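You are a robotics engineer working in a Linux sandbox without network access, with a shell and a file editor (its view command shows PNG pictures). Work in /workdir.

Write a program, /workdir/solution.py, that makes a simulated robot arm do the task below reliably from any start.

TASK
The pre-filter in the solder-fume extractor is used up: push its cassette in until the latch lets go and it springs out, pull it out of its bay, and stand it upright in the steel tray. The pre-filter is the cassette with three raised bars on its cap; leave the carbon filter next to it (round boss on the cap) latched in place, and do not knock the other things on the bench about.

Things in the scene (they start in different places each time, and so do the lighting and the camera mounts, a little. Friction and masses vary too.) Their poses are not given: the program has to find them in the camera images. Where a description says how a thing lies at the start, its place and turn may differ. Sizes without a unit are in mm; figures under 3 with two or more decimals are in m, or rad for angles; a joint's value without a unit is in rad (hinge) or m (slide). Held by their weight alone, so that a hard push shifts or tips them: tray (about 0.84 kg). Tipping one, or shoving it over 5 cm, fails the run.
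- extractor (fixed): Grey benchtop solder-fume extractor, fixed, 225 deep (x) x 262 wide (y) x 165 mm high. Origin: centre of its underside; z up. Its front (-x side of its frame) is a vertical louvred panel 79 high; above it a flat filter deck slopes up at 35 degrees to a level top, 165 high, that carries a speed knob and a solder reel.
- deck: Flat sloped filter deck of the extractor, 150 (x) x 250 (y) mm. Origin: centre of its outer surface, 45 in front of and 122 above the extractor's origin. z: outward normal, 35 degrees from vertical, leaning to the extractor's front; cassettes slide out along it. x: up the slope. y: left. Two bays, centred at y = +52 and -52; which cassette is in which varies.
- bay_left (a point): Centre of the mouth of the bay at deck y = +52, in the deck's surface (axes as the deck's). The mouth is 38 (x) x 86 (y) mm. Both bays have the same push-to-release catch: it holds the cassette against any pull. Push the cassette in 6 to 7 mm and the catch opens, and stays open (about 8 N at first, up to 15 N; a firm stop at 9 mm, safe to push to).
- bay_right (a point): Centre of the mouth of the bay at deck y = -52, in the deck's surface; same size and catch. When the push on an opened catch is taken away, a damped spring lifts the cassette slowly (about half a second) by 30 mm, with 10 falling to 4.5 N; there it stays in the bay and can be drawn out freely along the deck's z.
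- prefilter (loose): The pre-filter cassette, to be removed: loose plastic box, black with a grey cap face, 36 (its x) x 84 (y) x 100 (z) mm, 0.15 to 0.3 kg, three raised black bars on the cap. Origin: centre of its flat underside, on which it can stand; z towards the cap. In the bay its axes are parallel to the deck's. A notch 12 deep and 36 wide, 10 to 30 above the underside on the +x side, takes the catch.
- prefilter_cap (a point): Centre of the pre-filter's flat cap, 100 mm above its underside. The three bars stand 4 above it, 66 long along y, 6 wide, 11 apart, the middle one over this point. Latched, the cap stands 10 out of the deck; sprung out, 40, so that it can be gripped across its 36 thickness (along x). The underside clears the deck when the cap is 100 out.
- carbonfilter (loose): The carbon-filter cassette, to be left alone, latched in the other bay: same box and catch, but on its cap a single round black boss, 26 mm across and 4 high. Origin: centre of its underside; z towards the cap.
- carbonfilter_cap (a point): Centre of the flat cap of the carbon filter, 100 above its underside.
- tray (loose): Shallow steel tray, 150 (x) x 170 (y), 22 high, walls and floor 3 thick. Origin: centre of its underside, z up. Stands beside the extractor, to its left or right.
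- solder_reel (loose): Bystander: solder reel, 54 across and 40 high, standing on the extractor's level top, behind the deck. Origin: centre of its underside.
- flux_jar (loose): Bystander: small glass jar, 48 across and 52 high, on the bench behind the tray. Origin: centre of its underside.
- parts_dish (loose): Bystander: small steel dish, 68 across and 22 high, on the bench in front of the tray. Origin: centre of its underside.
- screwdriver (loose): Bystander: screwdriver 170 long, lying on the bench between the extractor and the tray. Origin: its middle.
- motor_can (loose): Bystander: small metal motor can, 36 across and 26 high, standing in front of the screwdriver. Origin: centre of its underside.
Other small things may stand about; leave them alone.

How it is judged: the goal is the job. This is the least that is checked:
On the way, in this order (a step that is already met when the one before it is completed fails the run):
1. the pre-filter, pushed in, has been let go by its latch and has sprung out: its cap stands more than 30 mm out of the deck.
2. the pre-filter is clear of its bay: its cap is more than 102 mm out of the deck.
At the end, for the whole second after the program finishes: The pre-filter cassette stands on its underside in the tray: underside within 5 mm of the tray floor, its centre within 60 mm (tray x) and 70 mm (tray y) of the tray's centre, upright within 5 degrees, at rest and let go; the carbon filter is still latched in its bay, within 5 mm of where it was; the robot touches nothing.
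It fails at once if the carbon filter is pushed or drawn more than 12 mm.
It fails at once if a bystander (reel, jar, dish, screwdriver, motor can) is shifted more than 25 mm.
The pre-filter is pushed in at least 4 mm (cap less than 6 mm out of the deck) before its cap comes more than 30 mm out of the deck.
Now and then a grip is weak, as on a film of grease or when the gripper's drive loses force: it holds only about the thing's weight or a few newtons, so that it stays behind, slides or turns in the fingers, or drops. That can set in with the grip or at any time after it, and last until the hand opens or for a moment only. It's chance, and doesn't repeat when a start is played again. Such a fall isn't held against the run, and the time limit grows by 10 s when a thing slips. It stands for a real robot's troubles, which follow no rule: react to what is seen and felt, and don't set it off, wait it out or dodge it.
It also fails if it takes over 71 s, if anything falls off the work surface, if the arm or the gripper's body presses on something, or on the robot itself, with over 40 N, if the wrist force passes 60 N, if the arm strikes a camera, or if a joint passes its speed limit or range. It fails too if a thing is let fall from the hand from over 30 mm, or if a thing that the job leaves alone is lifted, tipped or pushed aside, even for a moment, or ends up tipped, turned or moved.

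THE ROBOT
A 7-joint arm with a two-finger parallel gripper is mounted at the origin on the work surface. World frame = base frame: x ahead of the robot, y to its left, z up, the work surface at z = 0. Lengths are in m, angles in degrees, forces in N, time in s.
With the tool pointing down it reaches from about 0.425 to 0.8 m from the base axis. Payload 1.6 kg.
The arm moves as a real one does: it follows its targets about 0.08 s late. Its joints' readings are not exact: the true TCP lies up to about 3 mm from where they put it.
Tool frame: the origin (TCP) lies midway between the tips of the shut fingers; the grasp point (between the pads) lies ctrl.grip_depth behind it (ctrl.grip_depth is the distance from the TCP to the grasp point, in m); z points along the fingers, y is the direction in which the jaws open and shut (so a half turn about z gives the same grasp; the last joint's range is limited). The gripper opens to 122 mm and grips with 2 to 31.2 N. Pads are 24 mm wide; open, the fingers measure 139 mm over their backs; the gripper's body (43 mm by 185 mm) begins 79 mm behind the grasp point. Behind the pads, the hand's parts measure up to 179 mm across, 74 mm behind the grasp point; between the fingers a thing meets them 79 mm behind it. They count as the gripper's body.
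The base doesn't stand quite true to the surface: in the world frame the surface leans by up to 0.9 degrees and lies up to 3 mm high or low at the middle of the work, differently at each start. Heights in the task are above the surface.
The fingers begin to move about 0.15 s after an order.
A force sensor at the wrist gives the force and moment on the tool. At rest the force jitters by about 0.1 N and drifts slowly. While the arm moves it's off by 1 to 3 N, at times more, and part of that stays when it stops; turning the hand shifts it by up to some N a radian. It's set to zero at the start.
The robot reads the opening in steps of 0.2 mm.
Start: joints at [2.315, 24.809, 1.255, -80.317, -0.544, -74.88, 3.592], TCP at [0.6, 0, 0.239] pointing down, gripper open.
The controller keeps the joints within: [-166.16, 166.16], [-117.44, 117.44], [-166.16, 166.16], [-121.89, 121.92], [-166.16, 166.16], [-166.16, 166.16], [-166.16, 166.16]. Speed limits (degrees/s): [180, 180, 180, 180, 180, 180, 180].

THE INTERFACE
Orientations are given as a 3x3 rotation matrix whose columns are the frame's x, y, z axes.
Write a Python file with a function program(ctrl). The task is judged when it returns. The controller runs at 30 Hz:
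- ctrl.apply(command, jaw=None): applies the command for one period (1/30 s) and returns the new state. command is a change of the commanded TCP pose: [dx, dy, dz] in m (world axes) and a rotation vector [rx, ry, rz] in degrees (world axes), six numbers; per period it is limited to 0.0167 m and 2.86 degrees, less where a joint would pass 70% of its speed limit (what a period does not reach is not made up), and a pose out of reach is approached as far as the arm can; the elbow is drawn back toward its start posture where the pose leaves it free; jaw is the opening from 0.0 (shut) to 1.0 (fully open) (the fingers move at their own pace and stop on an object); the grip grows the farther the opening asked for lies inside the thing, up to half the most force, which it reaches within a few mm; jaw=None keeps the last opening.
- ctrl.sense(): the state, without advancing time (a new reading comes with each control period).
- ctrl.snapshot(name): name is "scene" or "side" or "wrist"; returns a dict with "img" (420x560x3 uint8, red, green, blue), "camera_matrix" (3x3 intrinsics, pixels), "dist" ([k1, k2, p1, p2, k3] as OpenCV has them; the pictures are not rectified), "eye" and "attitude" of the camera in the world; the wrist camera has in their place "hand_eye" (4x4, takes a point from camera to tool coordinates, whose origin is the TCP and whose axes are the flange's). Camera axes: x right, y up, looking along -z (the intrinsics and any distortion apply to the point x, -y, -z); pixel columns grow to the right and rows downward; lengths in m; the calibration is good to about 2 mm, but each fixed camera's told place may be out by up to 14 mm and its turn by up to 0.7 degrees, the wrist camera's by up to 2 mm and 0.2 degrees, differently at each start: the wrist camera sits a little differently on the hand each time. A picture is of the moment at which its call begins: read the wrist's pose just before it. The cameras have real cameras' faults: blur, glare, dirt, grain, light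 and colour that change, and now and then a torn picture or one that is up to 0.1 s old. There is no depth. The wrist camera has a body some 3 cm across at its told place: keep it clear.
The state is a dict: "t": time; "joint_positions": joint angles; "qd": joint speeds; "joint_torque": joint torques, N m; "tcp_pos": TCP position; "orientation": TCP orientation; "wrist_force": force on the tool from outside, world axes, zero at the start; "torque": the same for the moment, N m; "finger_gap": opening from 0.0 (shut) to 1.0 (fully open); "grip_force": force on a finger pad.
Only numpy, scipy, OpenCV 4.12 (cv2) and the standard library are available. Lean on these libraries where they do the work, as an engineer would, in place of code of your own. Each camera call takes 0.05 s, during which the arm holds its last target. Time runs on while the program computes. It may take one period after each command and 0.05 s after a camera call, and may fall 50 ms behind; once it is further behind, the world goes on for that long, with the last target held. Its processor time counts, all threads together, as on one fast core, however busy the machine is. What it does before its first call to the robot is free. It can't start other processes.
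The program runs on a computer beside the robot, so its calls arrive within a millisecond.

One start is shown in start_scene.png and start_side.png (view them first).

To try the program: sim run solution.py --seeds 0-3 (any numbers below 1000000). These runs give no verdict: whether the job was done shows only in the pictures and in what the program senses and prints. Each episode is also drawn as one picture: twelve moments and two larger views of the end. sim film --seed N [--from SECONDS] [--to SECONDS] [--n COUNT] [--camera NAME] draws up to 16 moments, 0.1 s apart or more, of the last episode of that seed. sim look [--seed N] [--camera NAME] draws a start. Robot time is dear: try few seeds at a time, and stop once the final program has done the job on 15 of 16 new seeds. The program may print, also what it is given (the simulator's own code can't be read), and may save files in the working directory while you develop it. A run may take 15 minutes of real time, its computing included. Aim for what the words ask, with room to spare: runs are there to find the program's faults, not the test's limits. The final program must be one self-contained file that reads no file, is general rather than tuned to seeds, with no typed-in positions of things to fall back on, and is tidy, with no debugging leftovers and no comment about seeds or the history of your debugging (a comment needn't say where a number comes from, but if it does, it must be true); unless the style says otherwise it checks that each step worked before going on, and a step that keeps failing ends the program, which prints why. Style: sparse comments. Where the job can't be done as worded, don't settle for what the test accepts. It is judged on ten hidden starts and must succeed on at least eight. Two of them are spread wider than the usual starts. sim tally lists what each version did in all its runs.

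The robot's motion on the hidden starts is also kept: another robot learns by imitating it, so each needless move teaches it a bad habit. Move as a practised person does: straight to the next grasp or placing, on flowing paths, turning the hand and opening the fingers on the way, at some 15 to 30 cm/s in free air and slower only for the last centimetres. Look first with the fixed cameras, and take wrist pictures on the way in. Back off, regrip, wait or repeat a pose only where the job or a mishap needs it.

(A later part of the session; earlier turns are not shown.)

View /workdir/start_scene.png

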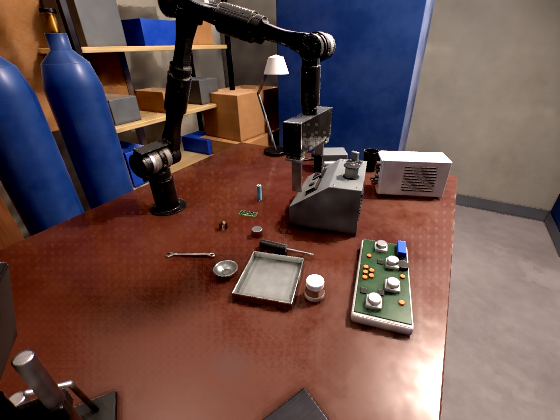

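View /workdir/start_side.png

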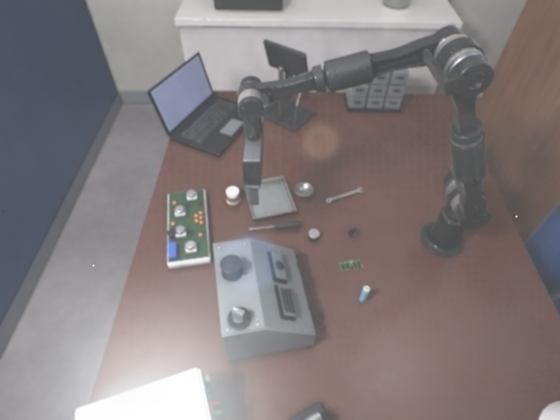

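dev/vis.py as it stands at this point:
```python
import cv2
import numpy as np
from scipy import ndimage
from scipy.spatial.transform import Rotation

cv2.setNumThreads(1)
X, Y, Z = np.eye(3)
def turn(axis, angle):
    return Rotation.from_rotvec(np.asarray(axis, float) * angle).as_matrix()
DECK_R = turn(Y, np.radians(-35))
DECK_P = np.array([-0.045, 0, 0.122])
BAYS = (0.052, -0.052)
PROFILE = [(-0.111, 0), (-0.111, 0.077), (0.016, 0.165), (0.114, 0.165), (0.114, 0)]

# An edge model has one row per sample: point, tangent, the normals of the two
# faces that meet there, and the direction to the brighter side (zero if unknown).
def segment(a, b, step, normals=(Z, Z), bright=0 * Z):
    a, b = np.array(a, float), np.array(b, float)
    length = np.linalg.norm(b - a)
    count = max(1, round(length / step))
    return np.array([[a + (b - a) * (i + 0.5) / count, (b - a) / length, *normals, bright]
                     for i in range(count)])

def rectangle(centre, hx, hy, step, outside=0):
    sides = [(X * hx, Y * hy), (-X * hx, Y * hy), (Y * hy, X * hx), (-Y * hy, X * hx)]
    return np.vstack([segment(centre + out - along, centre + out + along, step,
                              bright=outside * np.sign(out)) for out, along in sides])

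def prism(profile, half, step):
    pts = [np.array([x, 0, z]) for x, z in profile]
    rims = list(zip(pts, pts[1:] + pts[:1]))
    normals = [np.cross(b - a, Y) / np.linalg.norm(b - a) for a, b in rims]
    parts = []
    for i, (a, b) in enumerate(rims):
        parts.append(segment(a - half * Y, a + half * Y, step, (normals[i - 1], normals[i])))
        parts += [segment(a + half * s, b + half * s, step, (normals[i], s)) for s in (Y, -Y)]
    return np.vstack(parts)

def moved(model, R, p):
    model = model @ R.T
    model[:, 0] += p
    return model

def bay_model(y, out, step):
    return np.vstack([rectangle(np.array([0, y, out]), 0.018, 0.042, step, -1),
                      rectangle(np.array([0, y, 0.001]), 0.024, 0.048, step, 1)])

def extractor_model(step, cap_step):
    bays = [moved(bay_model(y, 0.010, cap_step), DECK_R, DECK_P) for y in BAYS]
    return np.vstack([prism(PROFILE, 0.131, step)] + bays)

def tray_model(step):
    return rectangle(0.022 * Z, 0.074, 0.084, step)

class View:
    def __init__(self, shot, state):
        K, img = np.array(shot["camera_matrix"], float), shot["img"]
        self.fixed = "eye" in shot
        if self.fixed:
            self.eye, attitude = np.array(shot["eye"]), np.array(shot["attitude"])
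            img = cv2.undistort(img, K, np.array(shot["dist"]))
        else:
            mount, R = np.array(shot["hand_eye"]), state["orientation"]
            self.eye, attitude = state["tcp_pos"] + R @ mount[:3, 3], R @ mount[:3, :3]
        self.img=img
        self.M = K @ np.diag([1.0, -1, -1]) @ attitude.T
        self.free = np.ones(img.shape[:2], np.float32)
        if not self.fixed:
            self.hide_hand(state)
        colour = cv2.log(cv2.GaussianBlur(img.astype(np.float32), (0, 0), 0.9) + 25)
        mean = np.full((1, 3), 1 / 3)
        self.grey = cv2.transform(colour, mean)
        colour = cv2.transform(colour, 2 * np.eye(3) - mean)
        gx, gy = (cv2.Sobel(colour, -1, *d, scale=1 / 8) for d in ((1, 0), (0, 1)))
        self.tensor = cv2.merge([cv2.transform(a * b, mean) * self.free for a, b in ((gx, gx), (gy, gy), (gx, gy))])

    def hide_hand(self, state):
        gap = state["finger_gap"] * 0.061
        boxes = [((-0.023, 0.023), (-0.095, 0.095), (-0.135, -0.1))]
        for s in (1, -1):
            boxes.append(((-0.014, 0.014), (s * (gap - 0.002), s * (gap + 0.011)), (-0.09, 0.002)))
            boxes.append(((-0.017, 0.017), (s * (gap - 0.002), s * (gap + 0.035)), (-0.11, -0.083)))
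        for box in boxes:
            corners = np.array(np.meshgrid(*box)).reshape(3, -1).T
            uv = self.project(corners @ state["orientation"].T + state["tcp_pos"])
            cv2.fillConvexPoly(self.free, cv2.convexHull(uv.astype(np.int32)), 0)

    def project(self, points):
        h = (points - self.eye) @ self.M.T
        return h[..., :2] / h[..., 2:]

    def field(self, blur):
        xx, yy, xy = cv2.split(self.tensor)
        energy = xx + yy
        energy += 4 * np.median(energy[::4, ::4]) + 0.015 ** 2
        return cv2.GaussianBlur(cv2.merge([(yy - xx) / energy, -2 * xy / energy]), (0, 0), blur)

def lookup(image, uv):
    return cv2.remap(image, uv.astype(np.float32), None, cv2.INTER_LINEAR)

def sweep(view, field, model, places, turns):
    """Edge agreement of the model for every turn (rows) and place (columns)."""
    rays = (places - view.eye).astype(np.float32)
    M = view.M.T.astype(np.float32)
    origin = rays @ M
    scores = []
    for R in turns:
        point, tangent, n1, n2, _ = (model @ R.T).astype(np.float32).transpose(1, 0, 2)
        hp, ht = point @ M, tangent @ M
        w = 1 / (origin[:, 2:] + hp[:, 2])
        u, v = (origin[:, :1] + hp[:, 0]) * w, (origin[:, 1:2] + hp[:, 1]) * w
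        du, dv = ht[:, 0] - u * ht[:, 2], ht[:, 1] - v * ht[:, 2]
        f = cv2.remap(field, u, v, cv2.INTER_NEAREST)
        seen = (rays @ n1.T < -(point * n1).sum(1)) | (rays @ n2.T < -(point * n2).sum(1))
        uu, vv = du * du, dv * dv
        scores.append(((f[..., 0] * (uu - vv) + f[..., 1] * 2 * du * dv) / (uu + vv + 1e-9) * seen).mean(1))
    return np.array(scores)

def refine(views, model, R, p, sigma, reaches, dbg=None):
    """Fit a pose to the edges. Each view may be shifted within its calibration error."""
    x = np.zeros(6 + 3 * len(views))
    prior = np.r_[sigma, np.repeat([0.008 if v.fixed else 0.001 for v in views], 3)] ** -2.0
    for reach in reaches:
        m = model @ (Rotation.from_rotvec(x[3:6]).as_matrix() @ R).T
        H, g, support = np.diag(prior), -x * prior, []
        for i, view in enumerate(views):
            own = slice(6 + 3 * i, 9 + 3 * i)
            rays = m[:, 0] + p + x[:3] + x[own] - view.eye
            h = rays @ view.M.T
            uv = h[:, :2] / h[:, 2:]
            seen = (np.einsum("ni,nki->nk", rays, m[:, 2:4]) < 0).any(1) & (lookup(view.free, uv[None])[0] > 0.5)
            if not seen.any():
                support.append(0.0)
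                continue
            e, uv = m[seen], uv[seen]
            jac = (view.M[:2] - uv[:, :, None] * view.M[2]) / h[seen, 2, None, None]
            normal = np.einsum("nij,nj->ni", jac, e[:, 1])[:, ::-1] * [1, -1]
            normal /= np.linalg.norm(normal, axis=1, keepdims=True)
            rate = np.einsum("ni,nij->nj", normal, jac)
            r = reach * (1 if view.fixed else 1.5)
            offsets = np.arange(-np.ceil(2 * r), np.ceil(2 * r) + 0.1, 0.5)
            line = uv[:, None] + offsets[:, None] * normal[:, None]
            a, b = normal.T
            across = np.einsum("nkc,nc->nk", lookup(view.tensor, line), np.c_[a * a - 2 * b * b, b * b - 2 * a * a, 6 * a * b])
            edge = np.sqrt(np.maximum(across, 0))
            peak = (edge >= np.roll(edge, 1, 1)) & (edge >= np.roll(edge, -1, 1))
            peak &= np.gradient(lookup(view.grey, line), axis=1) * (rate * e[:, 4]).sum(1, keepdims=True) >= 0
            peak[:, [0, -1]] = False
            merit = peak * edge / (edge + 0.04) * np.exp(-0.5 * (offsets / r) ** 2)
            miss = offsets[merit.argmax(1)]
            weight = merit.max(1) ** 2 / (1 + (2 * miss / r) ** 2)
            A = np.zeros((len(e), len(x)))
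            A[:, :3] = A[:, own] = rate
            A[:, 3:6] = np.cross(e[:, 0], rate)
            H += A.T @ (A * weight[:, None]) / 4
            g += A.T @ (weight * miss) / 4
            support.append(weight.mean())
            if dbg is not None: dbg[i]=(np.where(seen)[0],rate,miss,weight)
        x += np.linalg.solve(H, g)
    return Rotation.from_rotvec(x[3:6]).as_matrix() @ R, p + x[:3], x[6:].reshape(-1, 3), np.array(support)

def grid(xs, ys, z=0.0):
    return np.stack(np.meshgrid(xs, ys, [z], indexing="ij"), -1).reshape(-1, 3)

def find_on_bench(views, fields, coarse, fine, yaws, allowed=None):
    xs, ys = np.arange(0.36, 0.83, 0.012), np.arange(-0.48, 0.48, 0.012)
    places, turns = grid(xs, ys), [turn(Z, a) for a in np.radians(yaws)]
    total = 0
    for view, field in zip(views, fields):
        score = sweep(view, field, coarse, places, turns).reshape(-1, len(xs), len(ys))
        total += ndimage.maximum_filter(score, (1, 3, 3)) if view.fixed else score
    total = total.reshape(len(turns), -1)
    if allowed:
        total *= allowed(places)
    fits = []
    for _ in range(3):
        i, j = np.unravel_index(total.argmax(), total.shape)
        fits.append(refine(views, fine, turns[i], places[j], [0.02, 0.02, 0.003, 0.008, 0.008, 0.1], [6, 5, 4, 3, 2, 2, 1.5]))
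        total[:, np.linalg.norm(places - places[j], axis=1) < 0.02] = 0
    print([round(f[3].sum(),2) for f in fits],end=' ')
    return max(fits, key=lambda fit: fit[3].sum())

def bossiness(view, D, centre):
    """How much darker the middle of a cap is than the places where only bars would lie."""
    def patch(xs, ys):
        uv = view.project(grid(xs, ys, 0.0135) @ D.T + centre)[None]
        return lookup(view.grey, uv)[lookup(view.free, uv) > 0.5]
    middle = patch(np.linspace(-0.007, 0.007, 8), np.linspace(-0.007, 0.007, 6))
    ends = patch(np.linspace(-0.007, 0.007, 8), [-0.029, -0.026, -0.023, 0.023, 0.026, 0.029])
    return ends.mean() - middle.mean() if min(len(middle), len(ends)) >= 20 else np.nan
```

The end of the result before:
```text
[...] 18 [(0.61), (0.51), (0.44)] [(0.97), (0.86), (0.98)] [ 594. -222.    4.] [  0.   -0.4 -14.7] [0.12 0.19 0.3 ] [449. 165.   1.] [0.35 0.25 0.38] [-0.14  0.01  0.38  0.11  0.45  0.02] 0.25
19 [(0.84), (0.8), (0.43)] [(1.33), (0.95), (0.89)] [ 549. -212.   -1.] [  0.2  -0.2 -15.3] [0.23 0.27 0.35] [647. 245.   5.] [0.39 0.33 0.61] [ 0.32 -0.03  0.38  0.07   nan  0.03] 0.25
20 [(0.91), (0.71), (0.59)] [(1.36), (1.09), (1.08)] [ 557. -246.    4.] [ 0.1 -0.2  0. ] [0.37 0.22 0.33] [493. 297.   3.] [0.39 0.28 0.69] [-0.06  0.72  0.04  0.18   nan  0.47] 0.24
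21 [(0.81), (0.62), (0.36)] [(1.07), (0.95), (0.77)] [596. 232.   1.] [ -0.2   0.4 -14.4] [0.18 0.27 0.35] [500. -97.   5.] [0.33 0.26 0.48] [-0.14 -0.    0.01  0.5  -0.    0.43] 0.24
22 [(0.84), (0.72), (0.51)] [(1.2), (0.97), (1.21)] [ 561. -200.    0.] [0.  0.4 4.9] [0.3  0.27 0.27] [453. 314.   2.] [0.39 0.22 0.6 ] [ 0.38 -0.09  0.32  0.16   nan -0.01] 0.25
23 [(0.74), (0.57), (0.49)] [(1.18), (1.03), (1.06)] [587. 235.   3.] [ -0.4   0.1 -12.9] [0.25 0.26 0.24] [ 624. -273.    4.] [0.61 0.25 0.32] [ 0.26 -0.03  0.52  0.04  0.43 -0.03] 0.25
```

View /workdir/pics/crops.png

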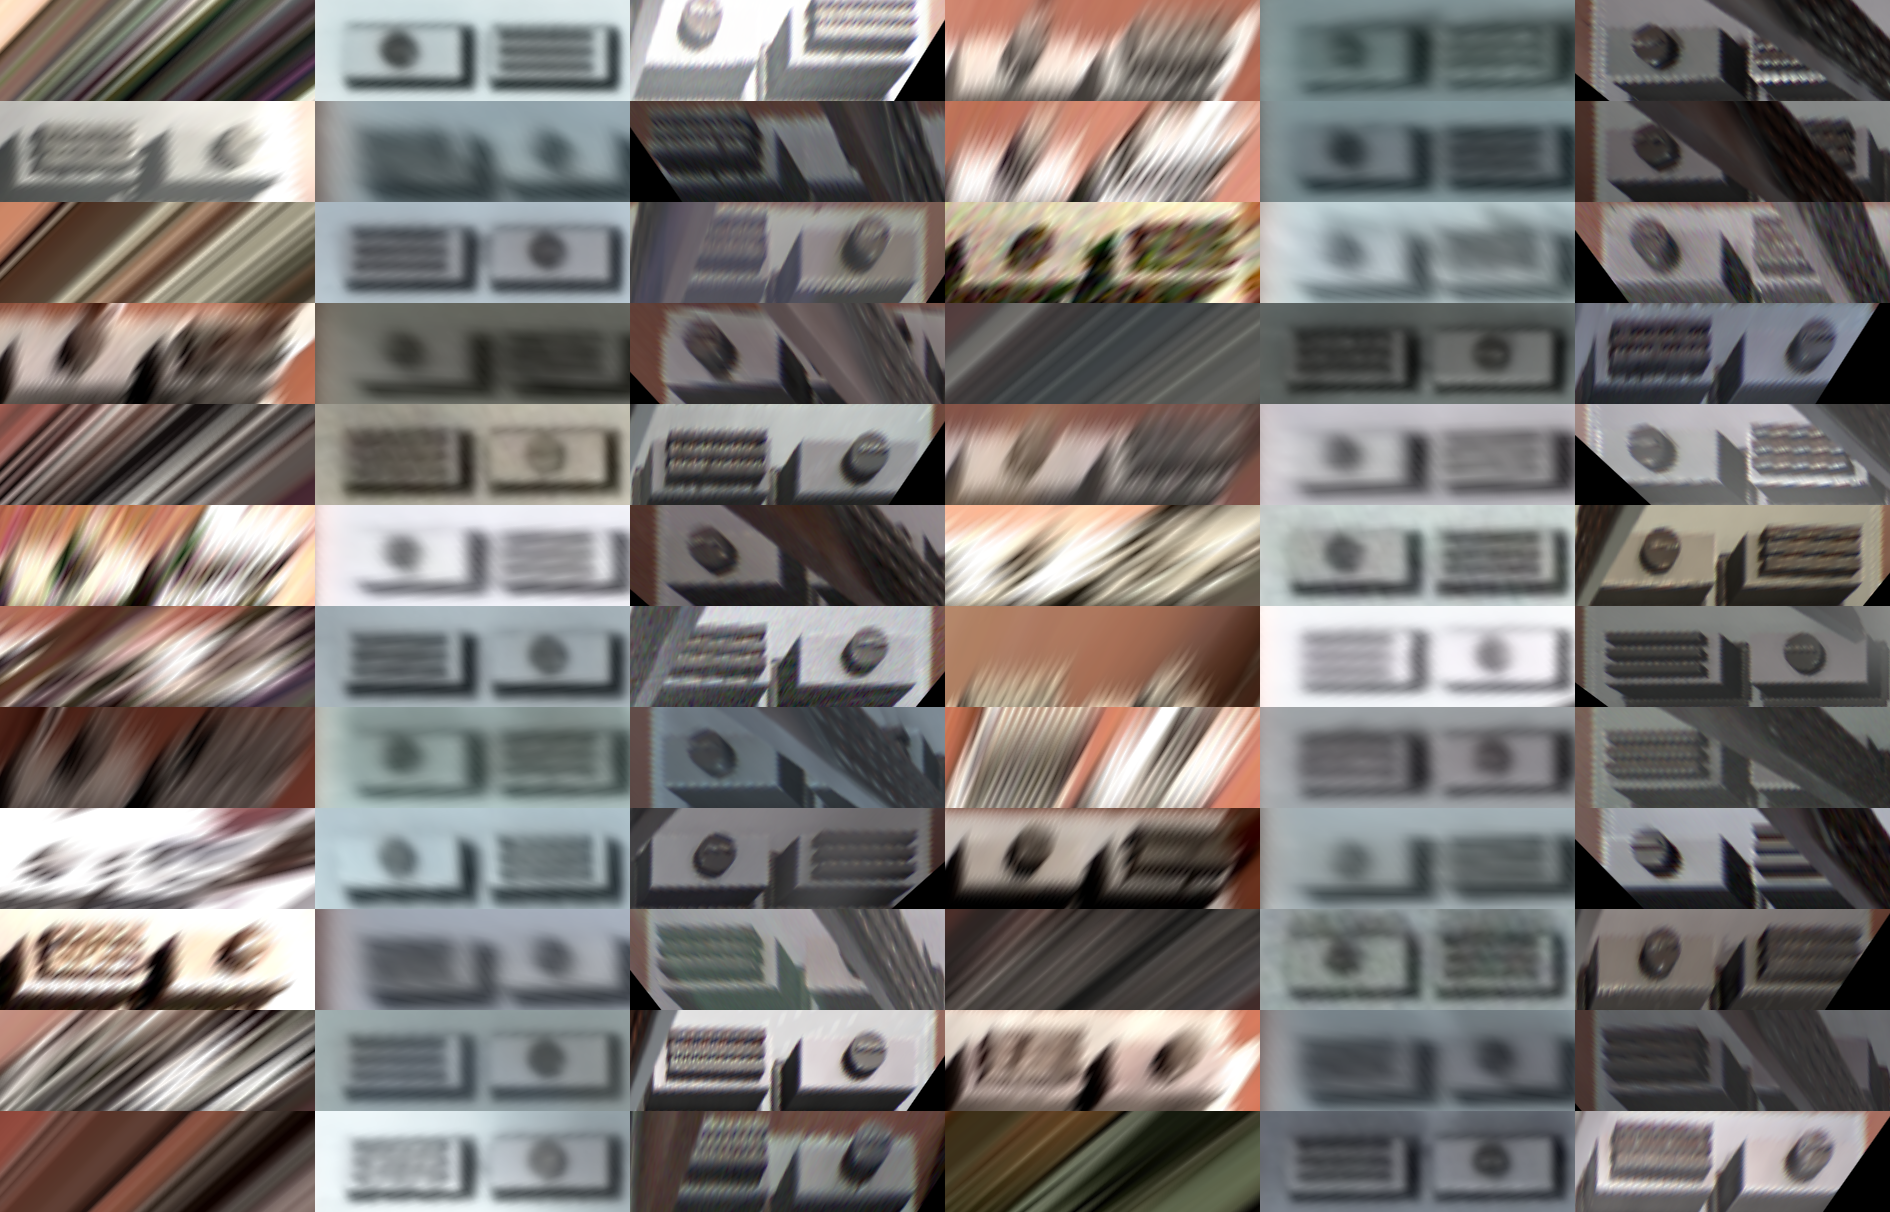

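```bash
cd /workdir; python3 - <<'E'
s=open('dev/vis.py').read()
s=s.replace("    print([round(f[3].sum(),2) for f in fits],end=' ')\n","").replace(", dbg=None","").replace("            if dbg is not None: dbg[i]=(np.where(seen)[0],rate,miss,weight)\n","")
open('dev/vis.py','w').write(s)
E
cat > dev/mot.py <<'E'

def contrast(view, model, R, places, reach=0.0015):
    """How well the model's bright and dark sides show, for each place."""
    m = model @ R.T
    points = places[:, None] + m[:, 0]
    light, dark = view.project(points + reach * m[:, 4]), view.project(points - reach * m[:, 4])
    seen = lookup(view.free, light) * lookup(view.free, dark)
    return (np.tanh((lookup(view.grey, light) - lookup(view.grey, dark)) / 0.2) * seen).sum(1) / (seen.sum(1) + 5)

def bars_model(step):
    return np.vstack([rectangle(np.array([x, 0, 0.104]), 0.003, 0.033, step, 1) for x in (-0.011, 0, 0.011)])

LINKS = np.array([[0, 0, 0.204], [0, 0.0647, 0], [0, 0, 0.4919], [0, -0.063, 0], [0, 0, 0.4052], [0, -0.0347, 0], [0, 0, 0.3057]])
AXES = np.array([Z, Y, Z, -Y, Z, -Y, Z])
LIMITS = np.radians([160, 112, 160, 119, 160, 150, 158])
FULL_GAP = 0.122
DT = 1 / 30

def rotvec(R):
    return Rotation.from_matrix(R).as_rotvec()

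def posture(q, R, p):
    """Joint angles that the arm comes to on its way from q to the tool pose."""
    for _ in range(30):
        frame, at, axes, origins = np.eye(3), np.zeros(3), [], []
        for link, axis, joint in zip(LINKS, AXES, Rotation.from_rotvec(AXES * q[:, None]).as_matrix()):
            at = at + frame @ link
            axes.append(frame @ axis)
            origins.append(at)
            frame = frame @ joint
        error = np.r_[p - at, 0.3 * rotvec(R @ (frame * [-1, -1, 1]).T)]
        size = np.linalg.norm(error)
        if size < 0.001:
            return q
        J = np.vstack([np.cross(axes, at - np.array(origins)).T, 0.3 * np.transpose(axes)])
        q = q + J.T @ np.linalg.solve(J @ J.T + 1e-4 * np.eye(6), error * min(1, 0.06 / size))
    return np.full(7, np.pi)

def strain(q):
    return max((np.abs(q) - LIMITS).max(), np.radians(12) + q[5])

class Stroke:
    """A smooth change of pose; strokes that overlap in time add up to one flowing path."""
    def __init__(self, controls, spin, speed, start):
        u = np.linspace(0, 1, 60)
        self.path = BPoly(np.array(controls)[:, None], [0, 1])(u)
        length = np.r_[0, np.cumsum(np.linalg.norm(np.diff(self.path, axis=0), axis=1) + 1e-9)]
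        self.share, self.spin, self.start = length / length[-1], spin, start
        cruise = max(length[-1] / speed, np.linalg.norm(spin) / np.radians(70), 0.15)
        self.ramp = min(cruise, 0.4)
        self.cruise, self.duration = cruise, cruise + self.ramp

    def done(self, t):
        def ramped(t):
            u = np.clip(t / self.ramp, 0, 1)
            return self.ramp * (u ** 3 - u ** 4 / 2) + max(t - self.ramp, 0)
        return (ramped(t - self.start) - ramped(t - self.start - self.cruise)) / self.cruise

    def at(self, t):
        s = self.done(t)
        return turn(self.spin, s), np.array([np.interp(s, self.share, c) for c in self.path.T])

class Arm:
    def __init__(self, ctrl):
        self.ctrl, self.state = ctrl, ctrl.sense()
        self.R, self.p = self.state["orientation"], self.state["tcp_pos"]
        self.base = self.sent = (self.R, self.p)
        self.trail = deque([self.base] * 3, 3)
        self.strokes, self.clock, self.jaw = [], 0.0, None
        self.trim, self.trimming = np.zeros(6), True

    def go(self, R, p, speed, via=()):
        stroke = Stroke([c - self.p for c in (self.p, *via, p)], rotvec(R @ self.R.T), speed, self.clock)
        self.strokes.append(stroke)
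        self.R, self.p = R, p
        return stroke

    def target(self):
        R, p = self.base
        for stroke in self.strokes:
            dR, dp = stroke.at(self.clock)
            R, p = dR @ R, p + dp
        return R, p

    def halt(self):
        self.R, self.p = self.base = self.target()
        self.strokes = []

    def left(self):
        return max([s.start + s.duration - self.clock for s in self.strokes], default=0)

    def step(self, nudge=0.0):
        self.clock += DT
        self.base, self.p = (self.base[0], self.base[1] + nudge), self.p + nudge
        R, p = self.target()
        if self.left() <= 0:
            self.halt()
        if self.trimming:
            due_R, due_p = self.trail[0]
            self.trim += 0.1 * np.r_[due_p - self.state["tcp_pos"], rotvec(due_R @ self.state["orientation"].T)]
        self.trail.append((R, p))
        R, p = turn(self.trim[3:], 1) @ R, p + self.trim[:3]
        self.state = self.ctrl.apply(np.r_[p - self.sent[1], np.degrees(rotvec(R @ self.sent[0].T))], self.jaw)
        self.sent = R, p

    def run(self, until=0.0):
        while self.left() > until:
            self.step()

    def open_to(self, width):
        self.jaw = width / FULL_GAP

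    @property
    def gap(self):
        return self.state["finger_gap"] * FULL_GAP

    def look(self, name="wrist"):
        state = self.ctrl.sense()
        return View(self.ctrl.snapshot(name), state)

def program(ctrl):
    np.set_printoptions(precision=4,suppress=True,linewidth=150)
    EC,EF,TC,TF=extractor_model(.05,.04),extractor_model(.012,.008),tray_model(.04),tray_model(.008)
    deck=np.vstack([bay_model(y,.01,.004) for y in BAYS])
    arm=Arm(ctrl)
    V=[arm.look(n) for n in ('scene','side','wrist')]
    F=[v.field(2 if v.fixed else 3.5) for v in V]
    R,p,o,h=find_on_bench(V,F,EC,EF,np.arange(-45,46,5))
    Rt,pt,o2,h2=find_on_bench(V,F,TC,TF,np.arange(-90,90,6),lambda P:np.linalg.norm(P-p,axis=1)>.2)
    D,c=R@DECK_R,p+R@DECK_P
    vote=0
    for v,oo in zip(V,o):
        b=np.nan_to_num([bossiness(v,D,c+oo+D[:,1]*y) for y in BAYS],nan=.2)
        vote+=(b[1]-b[0])*max(0,D[:,2]@(v.eye-c)/np.linalg.norm(v.eye-c))
    y=BAYS[0] if vote>0 else BAYS[1]
    side=np.sign((p-pt)@D[:,1]); q=np.radians(arm.state['joint_positions'])
    opts=[]
    for th in np.radians(np.arange(0,31,5)):
        G=turn(X,-side*th)@np.c_[side*Y,side*X,-Z]
        qq=q; w=-9
        for hh in (.11,.01):
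            qq=posture(qq,D@G,c+D@[0,y,hh]); w=max(w,strain(qq))
        opts.append((max(w,0),th,G,qq))
        if w<=0: break
    w,th,G,qq=min(opts,key=lambda o:o[:2])
    print('t',ctrl.sense()['t'],p,pt,'vote',vote,'tilt',np.degrees(th),np.degrees(qq).round())
    arm.open_to(0)
    goal=c+D@[0,y,.095]
    arm.go(D@G,goal,.28,[(arm.p+goal)/2+.04*Z]); arm.run(.35)
    low=.014+.012*np.sin(th)
    arm.go(D@G,c+D@[0,y,low+.008],.12); arm.run(.6)
    for k in range(2):
        v=arm.look()
        places=c+grid(np.arange(-.012,.0121,.002),np.arange(-.012,.0121,.002))@D.T
        sc=contrast(v,deck[::2],D,places)
        D2,c2,oo,h=refine([v],deck,D,places[sc.argmax()],[.005,.005,.005,.004,.004,.03],[4,3,2,1.5])
        print('close',D.T@(c2+oo[0]-c),np.degrees(rotvec(D2@D.T)),sc.max(),h,[bossiness(v,D2,c2+oo[0]+D2[:,1]*yy) for yy in BAYS],D.T@(arm.state['tcp_pos']-c))
        D,c=D2,c2+oo[0]
        arm.go(D@G,c+D@[0,y,low+.008],.12); arm.run(.15)
    n=D[:,2]; f0=arm.state['wrist_force']; arm.trimming=False
    for i in range(90):
        f=(arm.state['wrist_force']-f0)@n
        print('  push',round(f,1),D.T@(arm.state['tcp_pos']-c),n@(arm.p-c))
        if f>20 or n@(arm.state['tcp_pos']-c)<low-.011: break
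        arm.step(-n*DT*.03*np.clip(1.2-f/22,.3,1))
    arm.halt()
    arm.go(D@G,c+D@[0,y,low+.038],.15); arm.run(.3); arm.open_to(.06); arm.run(); arm.trimming=True
    while arm.gap<.052: arm.step()
    v=arm.look(); hs=np.arange(0,.05,.002)
    print(contrast(v,rectangle(0*Z,.018,.042,.003,-1),D,c+y*D[:,1]+hs[:,None]*n).round(2))
    arm.go(D@G,c+D@[0,y,.021]+D@G[:,2]*ctrl.grip_depth,.1); arm.run(.1); f0=arm.state['wrist_force']
    arm.open_to(0); arm.run(); arm.trimming=False
    for i in range(12):
        arm.step(); print('  grip',round(arm.gap,4),arm.state['grip_force'],D.T@(arm.state['wrist_force']-f0),D.T@(arm.state['tcp_pos']-c))
    arm.look()
    held=(D@G).T@(c+D@[0,y,-.06]-arm.p)
    arm.go(arm.R,arm.p+.095*n,.15)
    while arm.left()>.25:
        arm.step(); print('  pull',round(arm.gap,4),round(arm.state['grip_force'],1),D.T@(arm.state['wrist_force']-f0),D.T@(arm.state['tcp_pos']-c))
    arm.look(); arm.trimming=True
    Rp=R@G; end=pt+.018*Z-Rp@held
    clear=arm.p-side*D[:,1]*(.19+side*y)
    arm.go(Rp,end,.28,[clear,end+.13*Z]); arm.run(1.2); arm.look(); arm.run(.5); arm.look(); arm.run(.15)
    f0=arm.state['wrist_force']; arm.trimming=False
    for i in range(60):
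        f=(arm.state['wrist_force']-f0)[2]
        print('  place',round(f,1),arm.state['tcp_pos']+Rp@held-pt)
        if f>5: break
        arm.step(-Z*DT*.025)
    arm.open_to(.06)
    while arm.gap<.048: arm.step(); print('  rel',arm.state['wrist_force']-f0)
    arm.go(arm.R,arm.p+.07*Z,.2); arm.run(); arm.look()
E
cat > dev/wrap.py <<'E'

_program=program
def program(ctrl):
    import pickle,time,os
    class W:
        grip_depth=ctrl.grip_depth
        def __init__(s): s.log=[]; s.shots=[]
        def sense(s): return ctrl.sense()
        def apply(s,c,jaw=None):
            st=ctrl.apply(c,jaw); s.log.append((st,np.array(c),jaw)); return st
        def snapshot(s,n):
            st=ctrl.sense(); sh=ctrl.snapshot(n); s.shots.append((n,sh,st)); return sh
    w=W()
    try: _program(w)
    finally:
        fn='/workdir/data/tmp_%d_%d.pkl'%(time.time()*1000,os.getpid())
        pickle.dump((w.log,w.shots),open(fn,'wb')); print('LOG',fn)
        q=np.array([l[0]['joint_positions'] for l in w.log]); print('q4 min %.1f  q6 max %.1f  q7 absmax %.0f'%(q[:,3].min(),q[:,5].max(),abs(q[:,6]).max()))
E
cat > dev/go.sh <<'E'
cd /workdir; sim run $1 --seeds $2 > dev/last.txt; cat dev/last.txt | grep -v ' LOG '
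awk '/^seed/{s=$2; sub(":","",s)} /LOG/{print "mv " $2 " /workdir/data/run" s ".pkl"}' dev/last.txt | sh
E
cat > dev/shots.py <<'E'
import pickle,sys,cv2,numpy as np
log,shots=pickle.load(open(f'/workdir/data/run{sys.argv[1]}.pkl','rb'))
a=int(sys.argv[2]) if len(sys.argv)>2 else 2
ims=[]
for i,(n,sh,st) in list(enumerate(shots))[a:a+12]:
    im=sh['img'][...,::-1].copy(); cv2.putText(im,'%d %.2f'%(i,st['t']),(5,20),0,.7,(0,255,255),2); ims.append(im)
while len(ims)%3: ims.append(ims[0]*0)
cv2.imwrite('/workdir/pics/shots.png',np.vstack([np.hstack(ims[i:i+3]) for i in range(0,len(ims),3)]))
E
(echo "from collections import deque
from scipy.interpolate import BPoly"; cat dev/vis.py dev/mot.py dev/wrap.py) > dev/w.py; bash dev/go.sh dev/w.py 2; python3 dev/shots.py 2
```

View /workdir/pics/shots.png

```text
seed 2: ran (13.32 s, 0.28 s of it while the program computed)
  peaks (forces smoothed over 0.04 s; joint_speed as a share of its limit): {'wrist_N': 21.85, 'joint_speed': 0.43}
  printed:
    t 0.425 [0.5578 0.2154 0.0022] [ 0.5967 -0.132   0.0019] vote -0.37470621832110385 tilt 20.0 [  38.   22.    8. -117.  -54.  -56.   13.]
    close [ 0.0021 -0.0034 -0.001 ] [ 0.0159  0.0068 -0.869 ] 0.69901323 [0.3545] [np.float32(0.33874798), np.float32(-0.0239501)] [ 0.001  -0.051   0.0796]
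    close [-0.0001  0.0002  0.0002] [-0.0118  0.0134 -0.0626] 0.7772555 [0.3649] [np.float32(0.4477105), nan] [-0.0012 -0.0539  0.0297]
      push 0.0 [ 0.0007 -0.0514  0.0259] 0.02610424171990804
      push 0.0 [ 0.0009 -0.0511  0.026 ] 0.02510424171990804
      push 0.1 [ 0.001  -0.0506  0.026 ] 0.024104241719908034
      push 0.6 [ 0.0008 -0.05    0.0255] 0.023104241719908034
      push 0.2 [ 0.0003 -0.0494  0.0248] 0.022104241719908036
      push 0.4 [-0.0001 -0.0489  0.024 ] 0.02110424171990818
      push 0.2 [-0.0006 -0.0484  0.0232] 0.02010424171990818
      push 0.4 [-0.001  -0.0478  0.0225] 0.019104241719908183
      push 0.0 [-0.0014 -0.0472  0.0216] 0.018104241719908182
      push 0.5 [-0.0018 -0.0467  0.0208] 0.01710424171990818
      push 0.8 [-0.0019 -0.0466  0.0197] 0.01610424171990818
      push 4.4 [-0.0017 -0.0471  0.0185] 0.01510424171990818
      push 6.7 [-0.0016 -0.0469  0.0183] 0.01410479080959003
      push 9.4 [-0.0017 -0.0469  0.0179] 0.013207731684501369
      push 9.7 [-0.0016 -0.0469  0.0171] 0.012436480940161747
      push 9.1 [-0.0016 -0.0469  0.016 ] 0.01167832082047746
      push 11.1 [-0.0017 -0.0469  0.0154] 0.010891147421345605
      push 11.8 [-0.0016 -0.0469  0.0152] 0.010197919852345026
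      push 12.9 [-0.0016 -0.0469  0.015 ] 0.009535076112933454
      push 13.0 [-0.0017 -0.0469  0.0143] 0.00892017392411845
      push 12.8 [-0.0016 -0.0469  0.0137] 0.008311840946092105
      push 12.9 [-0.0016 -0.0469  0.0131] 0.007694189267346225
      push 13.1 [-0.0016 -0.0468  0.0126] 0.007079099523220907
      push 13.5 [-0.0016 -0.0468  0.012 ] 0.006473360523790822
      push 13.3 [-0.0016 -0.0468  0.0114] 0.005885275932910567
      push 13.2 [-0.0016 -0.0468  0.0108] 0.005291543375852541
      push 13.7 [-0.0016 -0.0468  0.0102] 0.004690916150824823
      push 13.6 [-0.0016 -0.0468  0.0097] 0.00411191541127792
      push 13.6 [-0.0016 -0.0468  0.0091] 0.003531015465371981
      push 17.0 [-0.0016 -0.0468  0.0086] 0.002950514164013988
      push 17.7 [-0.0016 -0.0468  0.0085] 0.0025248612278576275
      push 19.9 [-0.0016 -0.0468  0.0084] 0.002129008654382676
      push 21.7 [-0.0016 -0.0468  0.0084] 0.0018290086543826822
    [-0.01  0.01  0.01 -0.   -0.01 -0.02 -0.03 -0.04 -0.06 -0.08 -0.09 -0.1  -0.11 -0.11 -0.11 -0.12 -0.13 -0.13 -0.13 -0.09  0.05  0.12  0.1   0.06
      0.07]
      grip 0.06 0.0 [ 1.1292  0.8284 -0.5135] [ 0.0014 -0.0611  0.0079]
      grip 0.0592 0.0 [ 1.9813 -0.343  -0.709 ] [ 0.0018 -0.0617  0.0079]
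      grip 0.0558 0.0 [ 2.0499 -0.0844 -0.6881] [ 0.0016 -0.0614  0.0081]
      grip 0.0507 0.0 [ 2.1096 -0.0035 -0.4973] [ 0.0014 -0.0606  0.0082]
      grip 0.0449 0.0 [ 1.9731  0.1974 -0.0031] [ 0.0011 -0.0599  0.0083]
      grip 0.0388 0.8247219957411289 [-0.2636  0.6817 -0.124 ] [ 0.0002 -0.0596  0.0086]
      grip 0.036 15.544259548187256 [ 0.3241 -0.3083 -1.6446] [-0.0009 -0.0593  0.0087]
      grip 0.036 15.549140274524689 [ 1.2966 -1.0743 -2.0995] [-0.0009 -0.0583  0.0088]
      grip 0.036 15.546700358390808 [ 1.2991 -0.1982 -1.835 ] [-0.001  -0.0581  0.0089]
      grip 0.036 15.544863045215607 [ 0.7696 -0.0016 -2.0224] [-0.001  -0.0582  0.0089]
      grip 0.036 15.542202293872833 [ 0.897   0.9468 -1.9196] [-0.001  -0.0581  0.0088]
      grip 0.036 15.499161779880524 [ 0.1168  0.224  -2.2092] [-0.0012 -0.0584  0.0088]
      pull 0.036 7.3 [ 0.7316  0.3262 -1.0156] [-0.0014 -0.0586  0.0091]
      pull 0.036 7.2 [ 1.1868  0.3018 -1.0667] [-0.0014 -0.0586  0.0092]
      pull 0.036 7.2 [ 1.2695  0.5279 -1.187 ] [-0.0015 -0.0585  0.0093]
      pull 0.036 7.2 [ 1.3791  0.3411 -1.0494] [-0.0015 -0.0585  0.0095]
      pull 0.036 7.2 [ 2.0751  0.3426 -1.2721] [-0.0016 -0.0585  0.0097]
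      pull 0.036 7.2 [ 3.1975 -0.4307 -1.5127] [-0.0016 -0.0586  0.0102]
      pull 0.036 7.2 [ 4.5505  0.2241 -2.294 ] [-0.0016 -0.0588  0.011 ]
      pull 0.036 7.2 [ 4.1117  0.6509 -2.0066] [-0.0016 -0.0592  0.0127]
      pull 0.036 7.2 [ 3.2382  0.9997 -1.3385] [-0.0016 -0.0596  0.0154]
      pull 0.036 7.2 [ 2.913   0.4762 -2.575 ] [-0.0016 -0.0596  0.0189]
      pull 0.036 7.2 [ 3.8765  0.0262 -2.0716] [-0.0016 -0.0595  0.023 ]
      pull 0.036 7.2 [ 3.8022  1.2125 -1.0833] [-0.0016 -0.0595  0.0277]
      pull 0.036 7.2 [ 3.623   0.5013 -1.3074] [-0.0017 -0.0598  0.0326]
      pull 0.0358 7.2 [ 3.1786 -0.6268 -2.8214] [-0.0019 -0.0601  0.0378]
      pull 0.0342 6.3 [ 2.9731 -0.047  -2.7542] [-0.002  -0.06    0.0431]
      pull 0.0234 0.1 [ 1.8721 -0.5307 -0.8709] [-0.002  -0.0596  0.0484]
      pull 0.0119 0.0 [ 0.6836 -1.1375 -0.1985] [-0.0025 -0.0593  0.0535]
      pull 0.006 0.0 [-0.1564 -1.4312 -1.1639] [-0.003  -0.0592  0.0586]
      pull 0.003 0.0 [ 0.4194  0.5717 -2.046 ] [-0.0032 -0.0588  0.0638]
      pull 0.0014 0.0 [ 1.6037  2.1884 -1.566 ] [-0.0034 -0.0585  0.069 ]
      pull 0.0008 0.0 [ 2.5453  0.9693 -1.2976] [-0.0035 -0.0582  0.0741]
      pull 0.0005 0.0 [ 1.974   1.532  -1.1012] [-0.0037 -0.0578  0.0792]
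      pull 0.0005 0.0 [ 3.0352  1.0548 -0.7374] [-0.0039 -0.0574  0.0841]
      pull 0.0005 0.0 [ 2.4318  0.5879 -0.225 ] [-0.0042 -0.0568  0.0888]
      place 0.0 [-0.0014 -0.0011  0.0289]
      place 0.9 [-0.001  -0.0011  0.0244]
      place 1.6 [-0.0005 -0.0007  0.0209]
      place 0.5 [-0.0002 -0.0002  0.0181]
      place 1.1 [0.0001 0.0004 0.0159]
      place 0.4 [0.0004 0.0009 0.0142]
      place 1.1 [0.0009 0.0014 0.0132]
      place 1.6 [0.0016 0.0019 0.0124]
      place 1.5 [0.0021 0.0025 0.0116]
      place 1.2 [0.0025 0.0031 0.0107]
      place 1.2 [0.0031 0.0039 0.0097]
      place 0.9 [0.0037 0.0046 0.0089]
      place 0.7 [0.0043 0.0054 0.0081]
      place 0.0 [0.0048 0.0063 0.0073]
      place 0.8 [0.0054 0.0072 0.0065]
      place 0.6 [0.0055 0.0081 0.0053]
      place 1.4 [0.0052 0.0078 0.0041]
      place 1.9 [0.0045 0.0069 0.0029]
      place 1.8 [0.0038 0.0057 0.0019]
      place 1.6 [0.0034 0.0048 0.0009]
      place 1.6 [ 0.0031  0.0041 -0.0001]
      place 1.2 [ 0.0028  0.0036 -0.0011]
      place 0.8 [ 0.0025  0.0033 -0.002 ]
      place 0.7 [ 0.0023  0.003  -0.003 ]
      place 1.0 [ 0.0022  0.0029 -0.0039]
      place 1.2 [ 0.0021  0.0028 -0.0049]
      place 1.5 [ 0.002   0.0027 -0.0058]
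      place 1.5 [ 0.0019  0.0028 -0.0067]
      place 1.4 [ 0.0019  0.0027 -0.0075]
      place 0.8 [ 0.0018  0.0026 -0.0084]
      place 1.2 [ 0.0017  0.0025 -0.0092]
      place 0.7 [ 0.0017  0.0024 -0.0101]
      place 1.1 [ 0.0017  0.0023 -0.0109]
      place 0.8 [ 0.0016  0.0023 -0.0118]
      place 0.9 [ 0.0016  0.0023 -0.0126]
      place 0.7 [ 0.0016  0.0023 -0.0135]
      place 1.7 [ 0.0016  0.0023 -0.0143]
      place 2.0 [ 0.0016  0.0023 -0.0151]
      place 1.8 [ 0.0016  0.0023 -0.016 ]
      place 1.3 [ 0.0016  0.0024 -0.0168]
      place 1.0 [ 0.0016  0.0024 -0.0176]
      place 0.8 [ 0.0016  0.0024 -0.0185]
      place 1.3 [ 0.0016  0.0024 -0.0193]
      place 1.3 [ 0.0016  0.0024 -0.0201]
      place 1.4 [ 0.0016  0.0024 -0.021 ]
      place 1.0 [ 0.0016  0.0024 -0.0218]
      place 0.9 [ 0.0016  0.0025 -0.0226]
      place 1.3 [ 0.0016  0.0025 -0.0235]
      place 1.4 [ 0.0016  0.0025 -0.0243]
      place 1.4 [ 0.0016  0.0025 -0.0251]
      place 1.2 [ 0.0016  0.0025 -0.026 ]
      place 0.8 [ 0.0016  0.0025 -0.0268]
      place 1.3 [ 0.0016  0.0025 -0.0276]
      place 1.0 [ 0.0016  0.0025 -0.0285]
      place 0.8 [ 0.0016  0.0025 -0.0293]
      place 0.8 [ 0.0016  0.0025 -0.0301]
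      place 0.6 [ 0.0016  0.0025 -0.031 ]
      place 1.1 [ 0.0016  0.0025 -0.0318]
      place 1.3 [ 0.0016  0.0025 -0.0326]
      place 1.1 [ 0.0016  0.0025 -0.0335]
      rel [0.1457 1.2527 1.2484]
      rel [-0.2239  0.6644  0.9063]
      rel [-0.4976  1.3194  1.0287]
      rel [-0.1925  1.0859  1.1623]
      rel [-0.0109  1.0342  1.2099]
      rel [0.2607 1.1943 1.3498]
      rel [0.0848 0.885  1.2213]
      rel [-0.0301  1.0524  1.0793]
      rel [0.243  1.1268 1.4708]
      rel [0.0798 1.2303 1.5134]
      rel [0.0462 1.3093 1.1368]
      rel [0.1125 1.3558 1.1569]
      rel [0.2205 1.1568 1.429 ]
      rel [0.0588 1.1673 1.5423]
    q4 min -116.4  q6 max -51.1  q7 absmax 70
seed 2 drawn, picture: /workdir/pics/film_29_2.png
1 run
```

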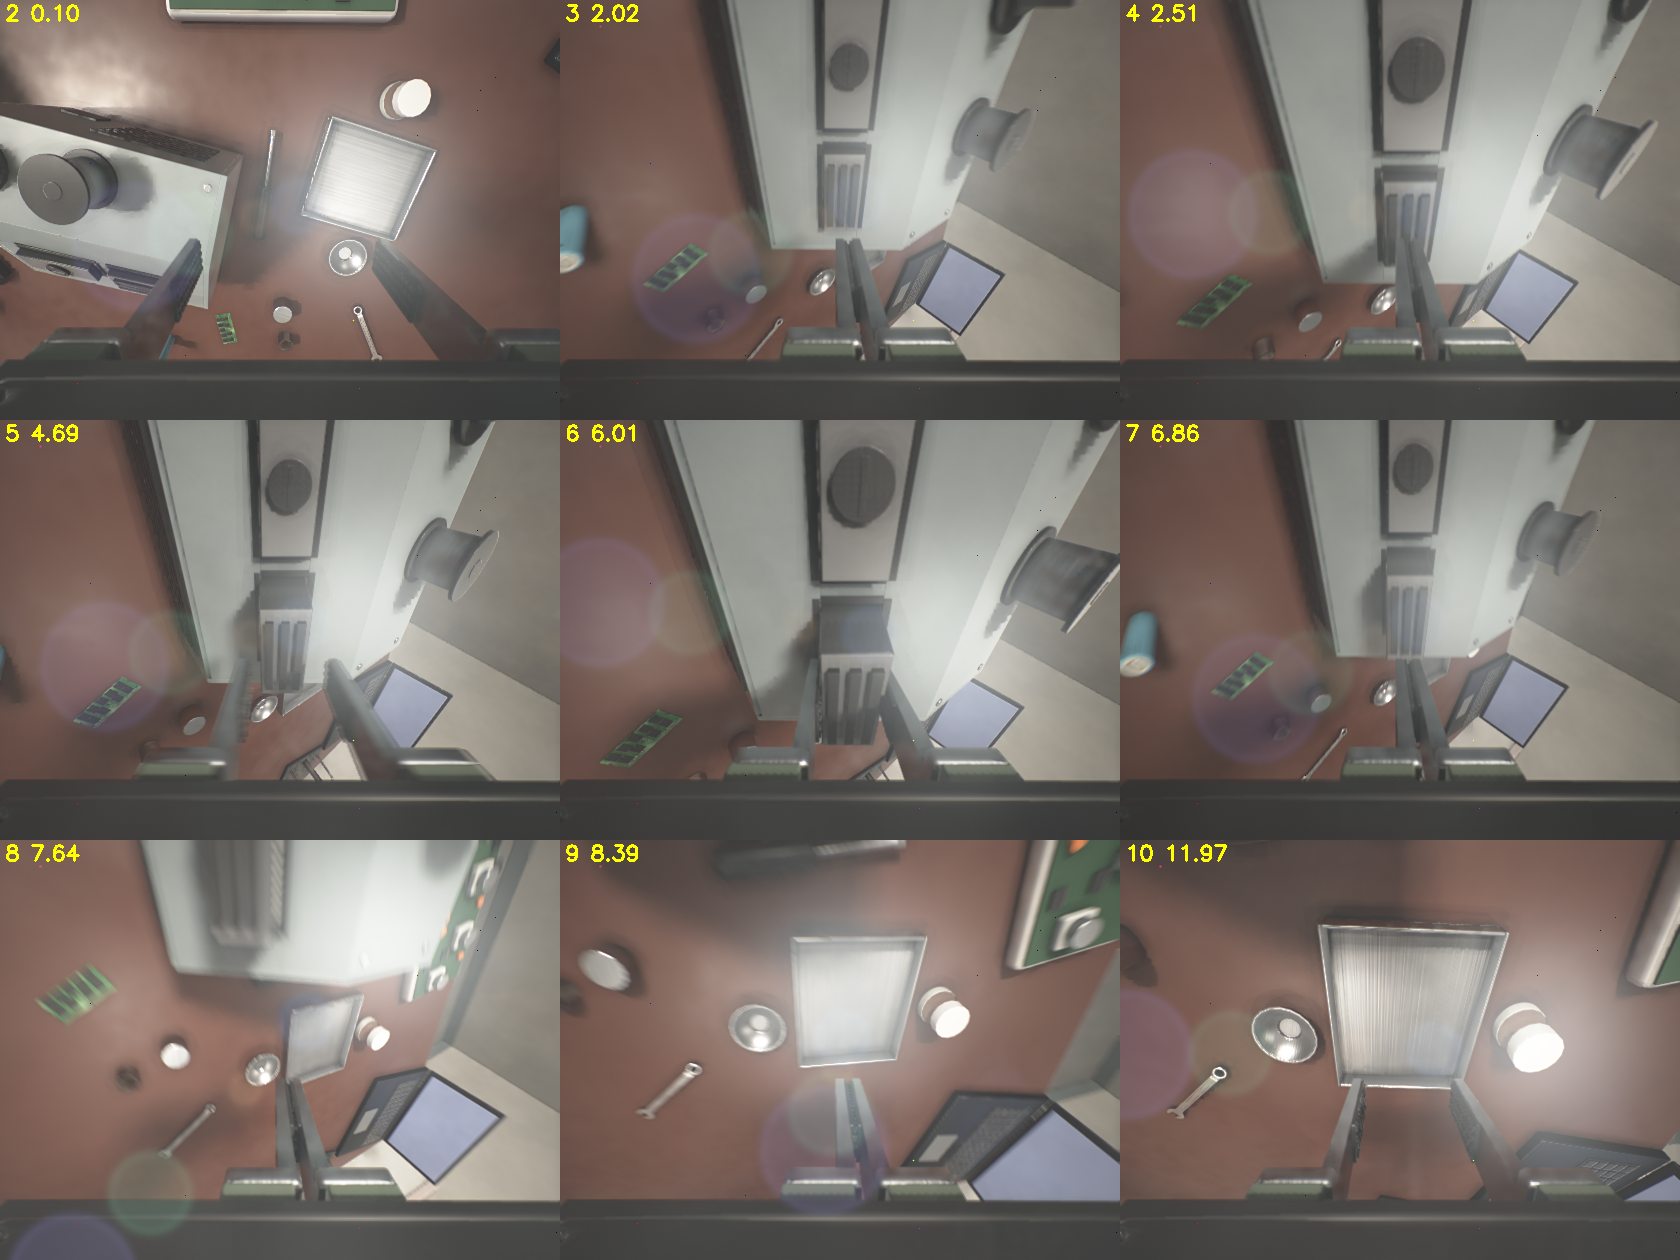

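```bash
cd /workdir; cat > dev/t6.py <<'E'
import pickle,numpy as np,cv2,sys
def plot(t,ys,fn,rng):
    im=np.full((300*len(ys),1600,3),255,np.uint8)
    for k,(y,r) in enumerate(zip(ys,rng)):
        for g in np.linspace(-r,r,5): cv2.line(im,(0,int(300*k+150-g/r*140)),(1600,int(300*k+150-g/r*140)),(210,210,210))
        for s in range(int(t[-1])+1): cv2.line(im,(int(s/t[-1]*1590),300*k),(int(s/t[-1]*1590),300*k+300),(210,210,210))
        for c,col in zip(np.atleast_2d(y.T),[(0,0,255),(0,160,0),(255,0,0),(0,0,0)]):
            cv2.polylines(im,[np.c_[t/t[-1]*1590,300*k+150-np.clip(c/r,-1.05,1.05)*140].astype(np.int32)],False,col,1,cv2.LINE_AA)
        cv2.putText(im,'+-%g'%r,(5,300*k+25),0,.6,(0,0,0))
    cv2.imwrite(fn,im)
log,shots=pickle.load(open(f'data/run{sys.argv[1]}.pkl','rb'))
t=np.array([l[0]['t'] for l in log]); P=np.array([l[0]['tcp_pos'] for l in log]); C=shots[0][2]['tcp_pos']+np.cumsum([l[1][:3] for l in log],0)
def lagged(d):
    tt=np.arange(0,t[-1],.001); i=np.clip(np.searchsorted(t-1/30,tt)-1,0,None); c=C[i]
    from scipy.ndimage import uniform_filter1d
    c=uniform_filter1d(c,67,axis=0,mode='nearest')
    return np.array([np.interp(t-d,tt,x) for x in c.T]).T
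for d in np.arange(.04,.14,.01): print(round(d,2),(P-lagged(d)).std(0).round(4))
d=min(np.arange(.04,.14,.01),key=lambda d:(P-lagged(d)).std(0).sum())
plot(t,[np.gradient(P,t,axis=0),(P-lagged(d))*1e3,np.array([l[0]['wrist_force'] for l in log]),np.array([[l[0]['grip_force'],l[0]['finger_gap']*122/4] for l in log])],'pics/plot.png',[.3,10,20,20])
E
python3 dev/t6.py 2
```

View /workdir/pics/plot.png

```text
0.04 [0.0032 0.0057 0.0048]
0.05 [0.0027 0.0049 0.0042]
0.06 [0.0022 0.0042 0.0035]
0.07 [0.0018 0.0036 0.0029]
0.08 [0.0015 0.0031 0.0024]
0.09 [0.0015 0.0029 0.0019]
0.1 [0.0018 0.003  0.0015]
0.11 [0.0022 0.0033 0.0013]
0.12 [0.0027 0.0039 0.0015]
0.13 [0.0032 0.0045 0.0019]
```

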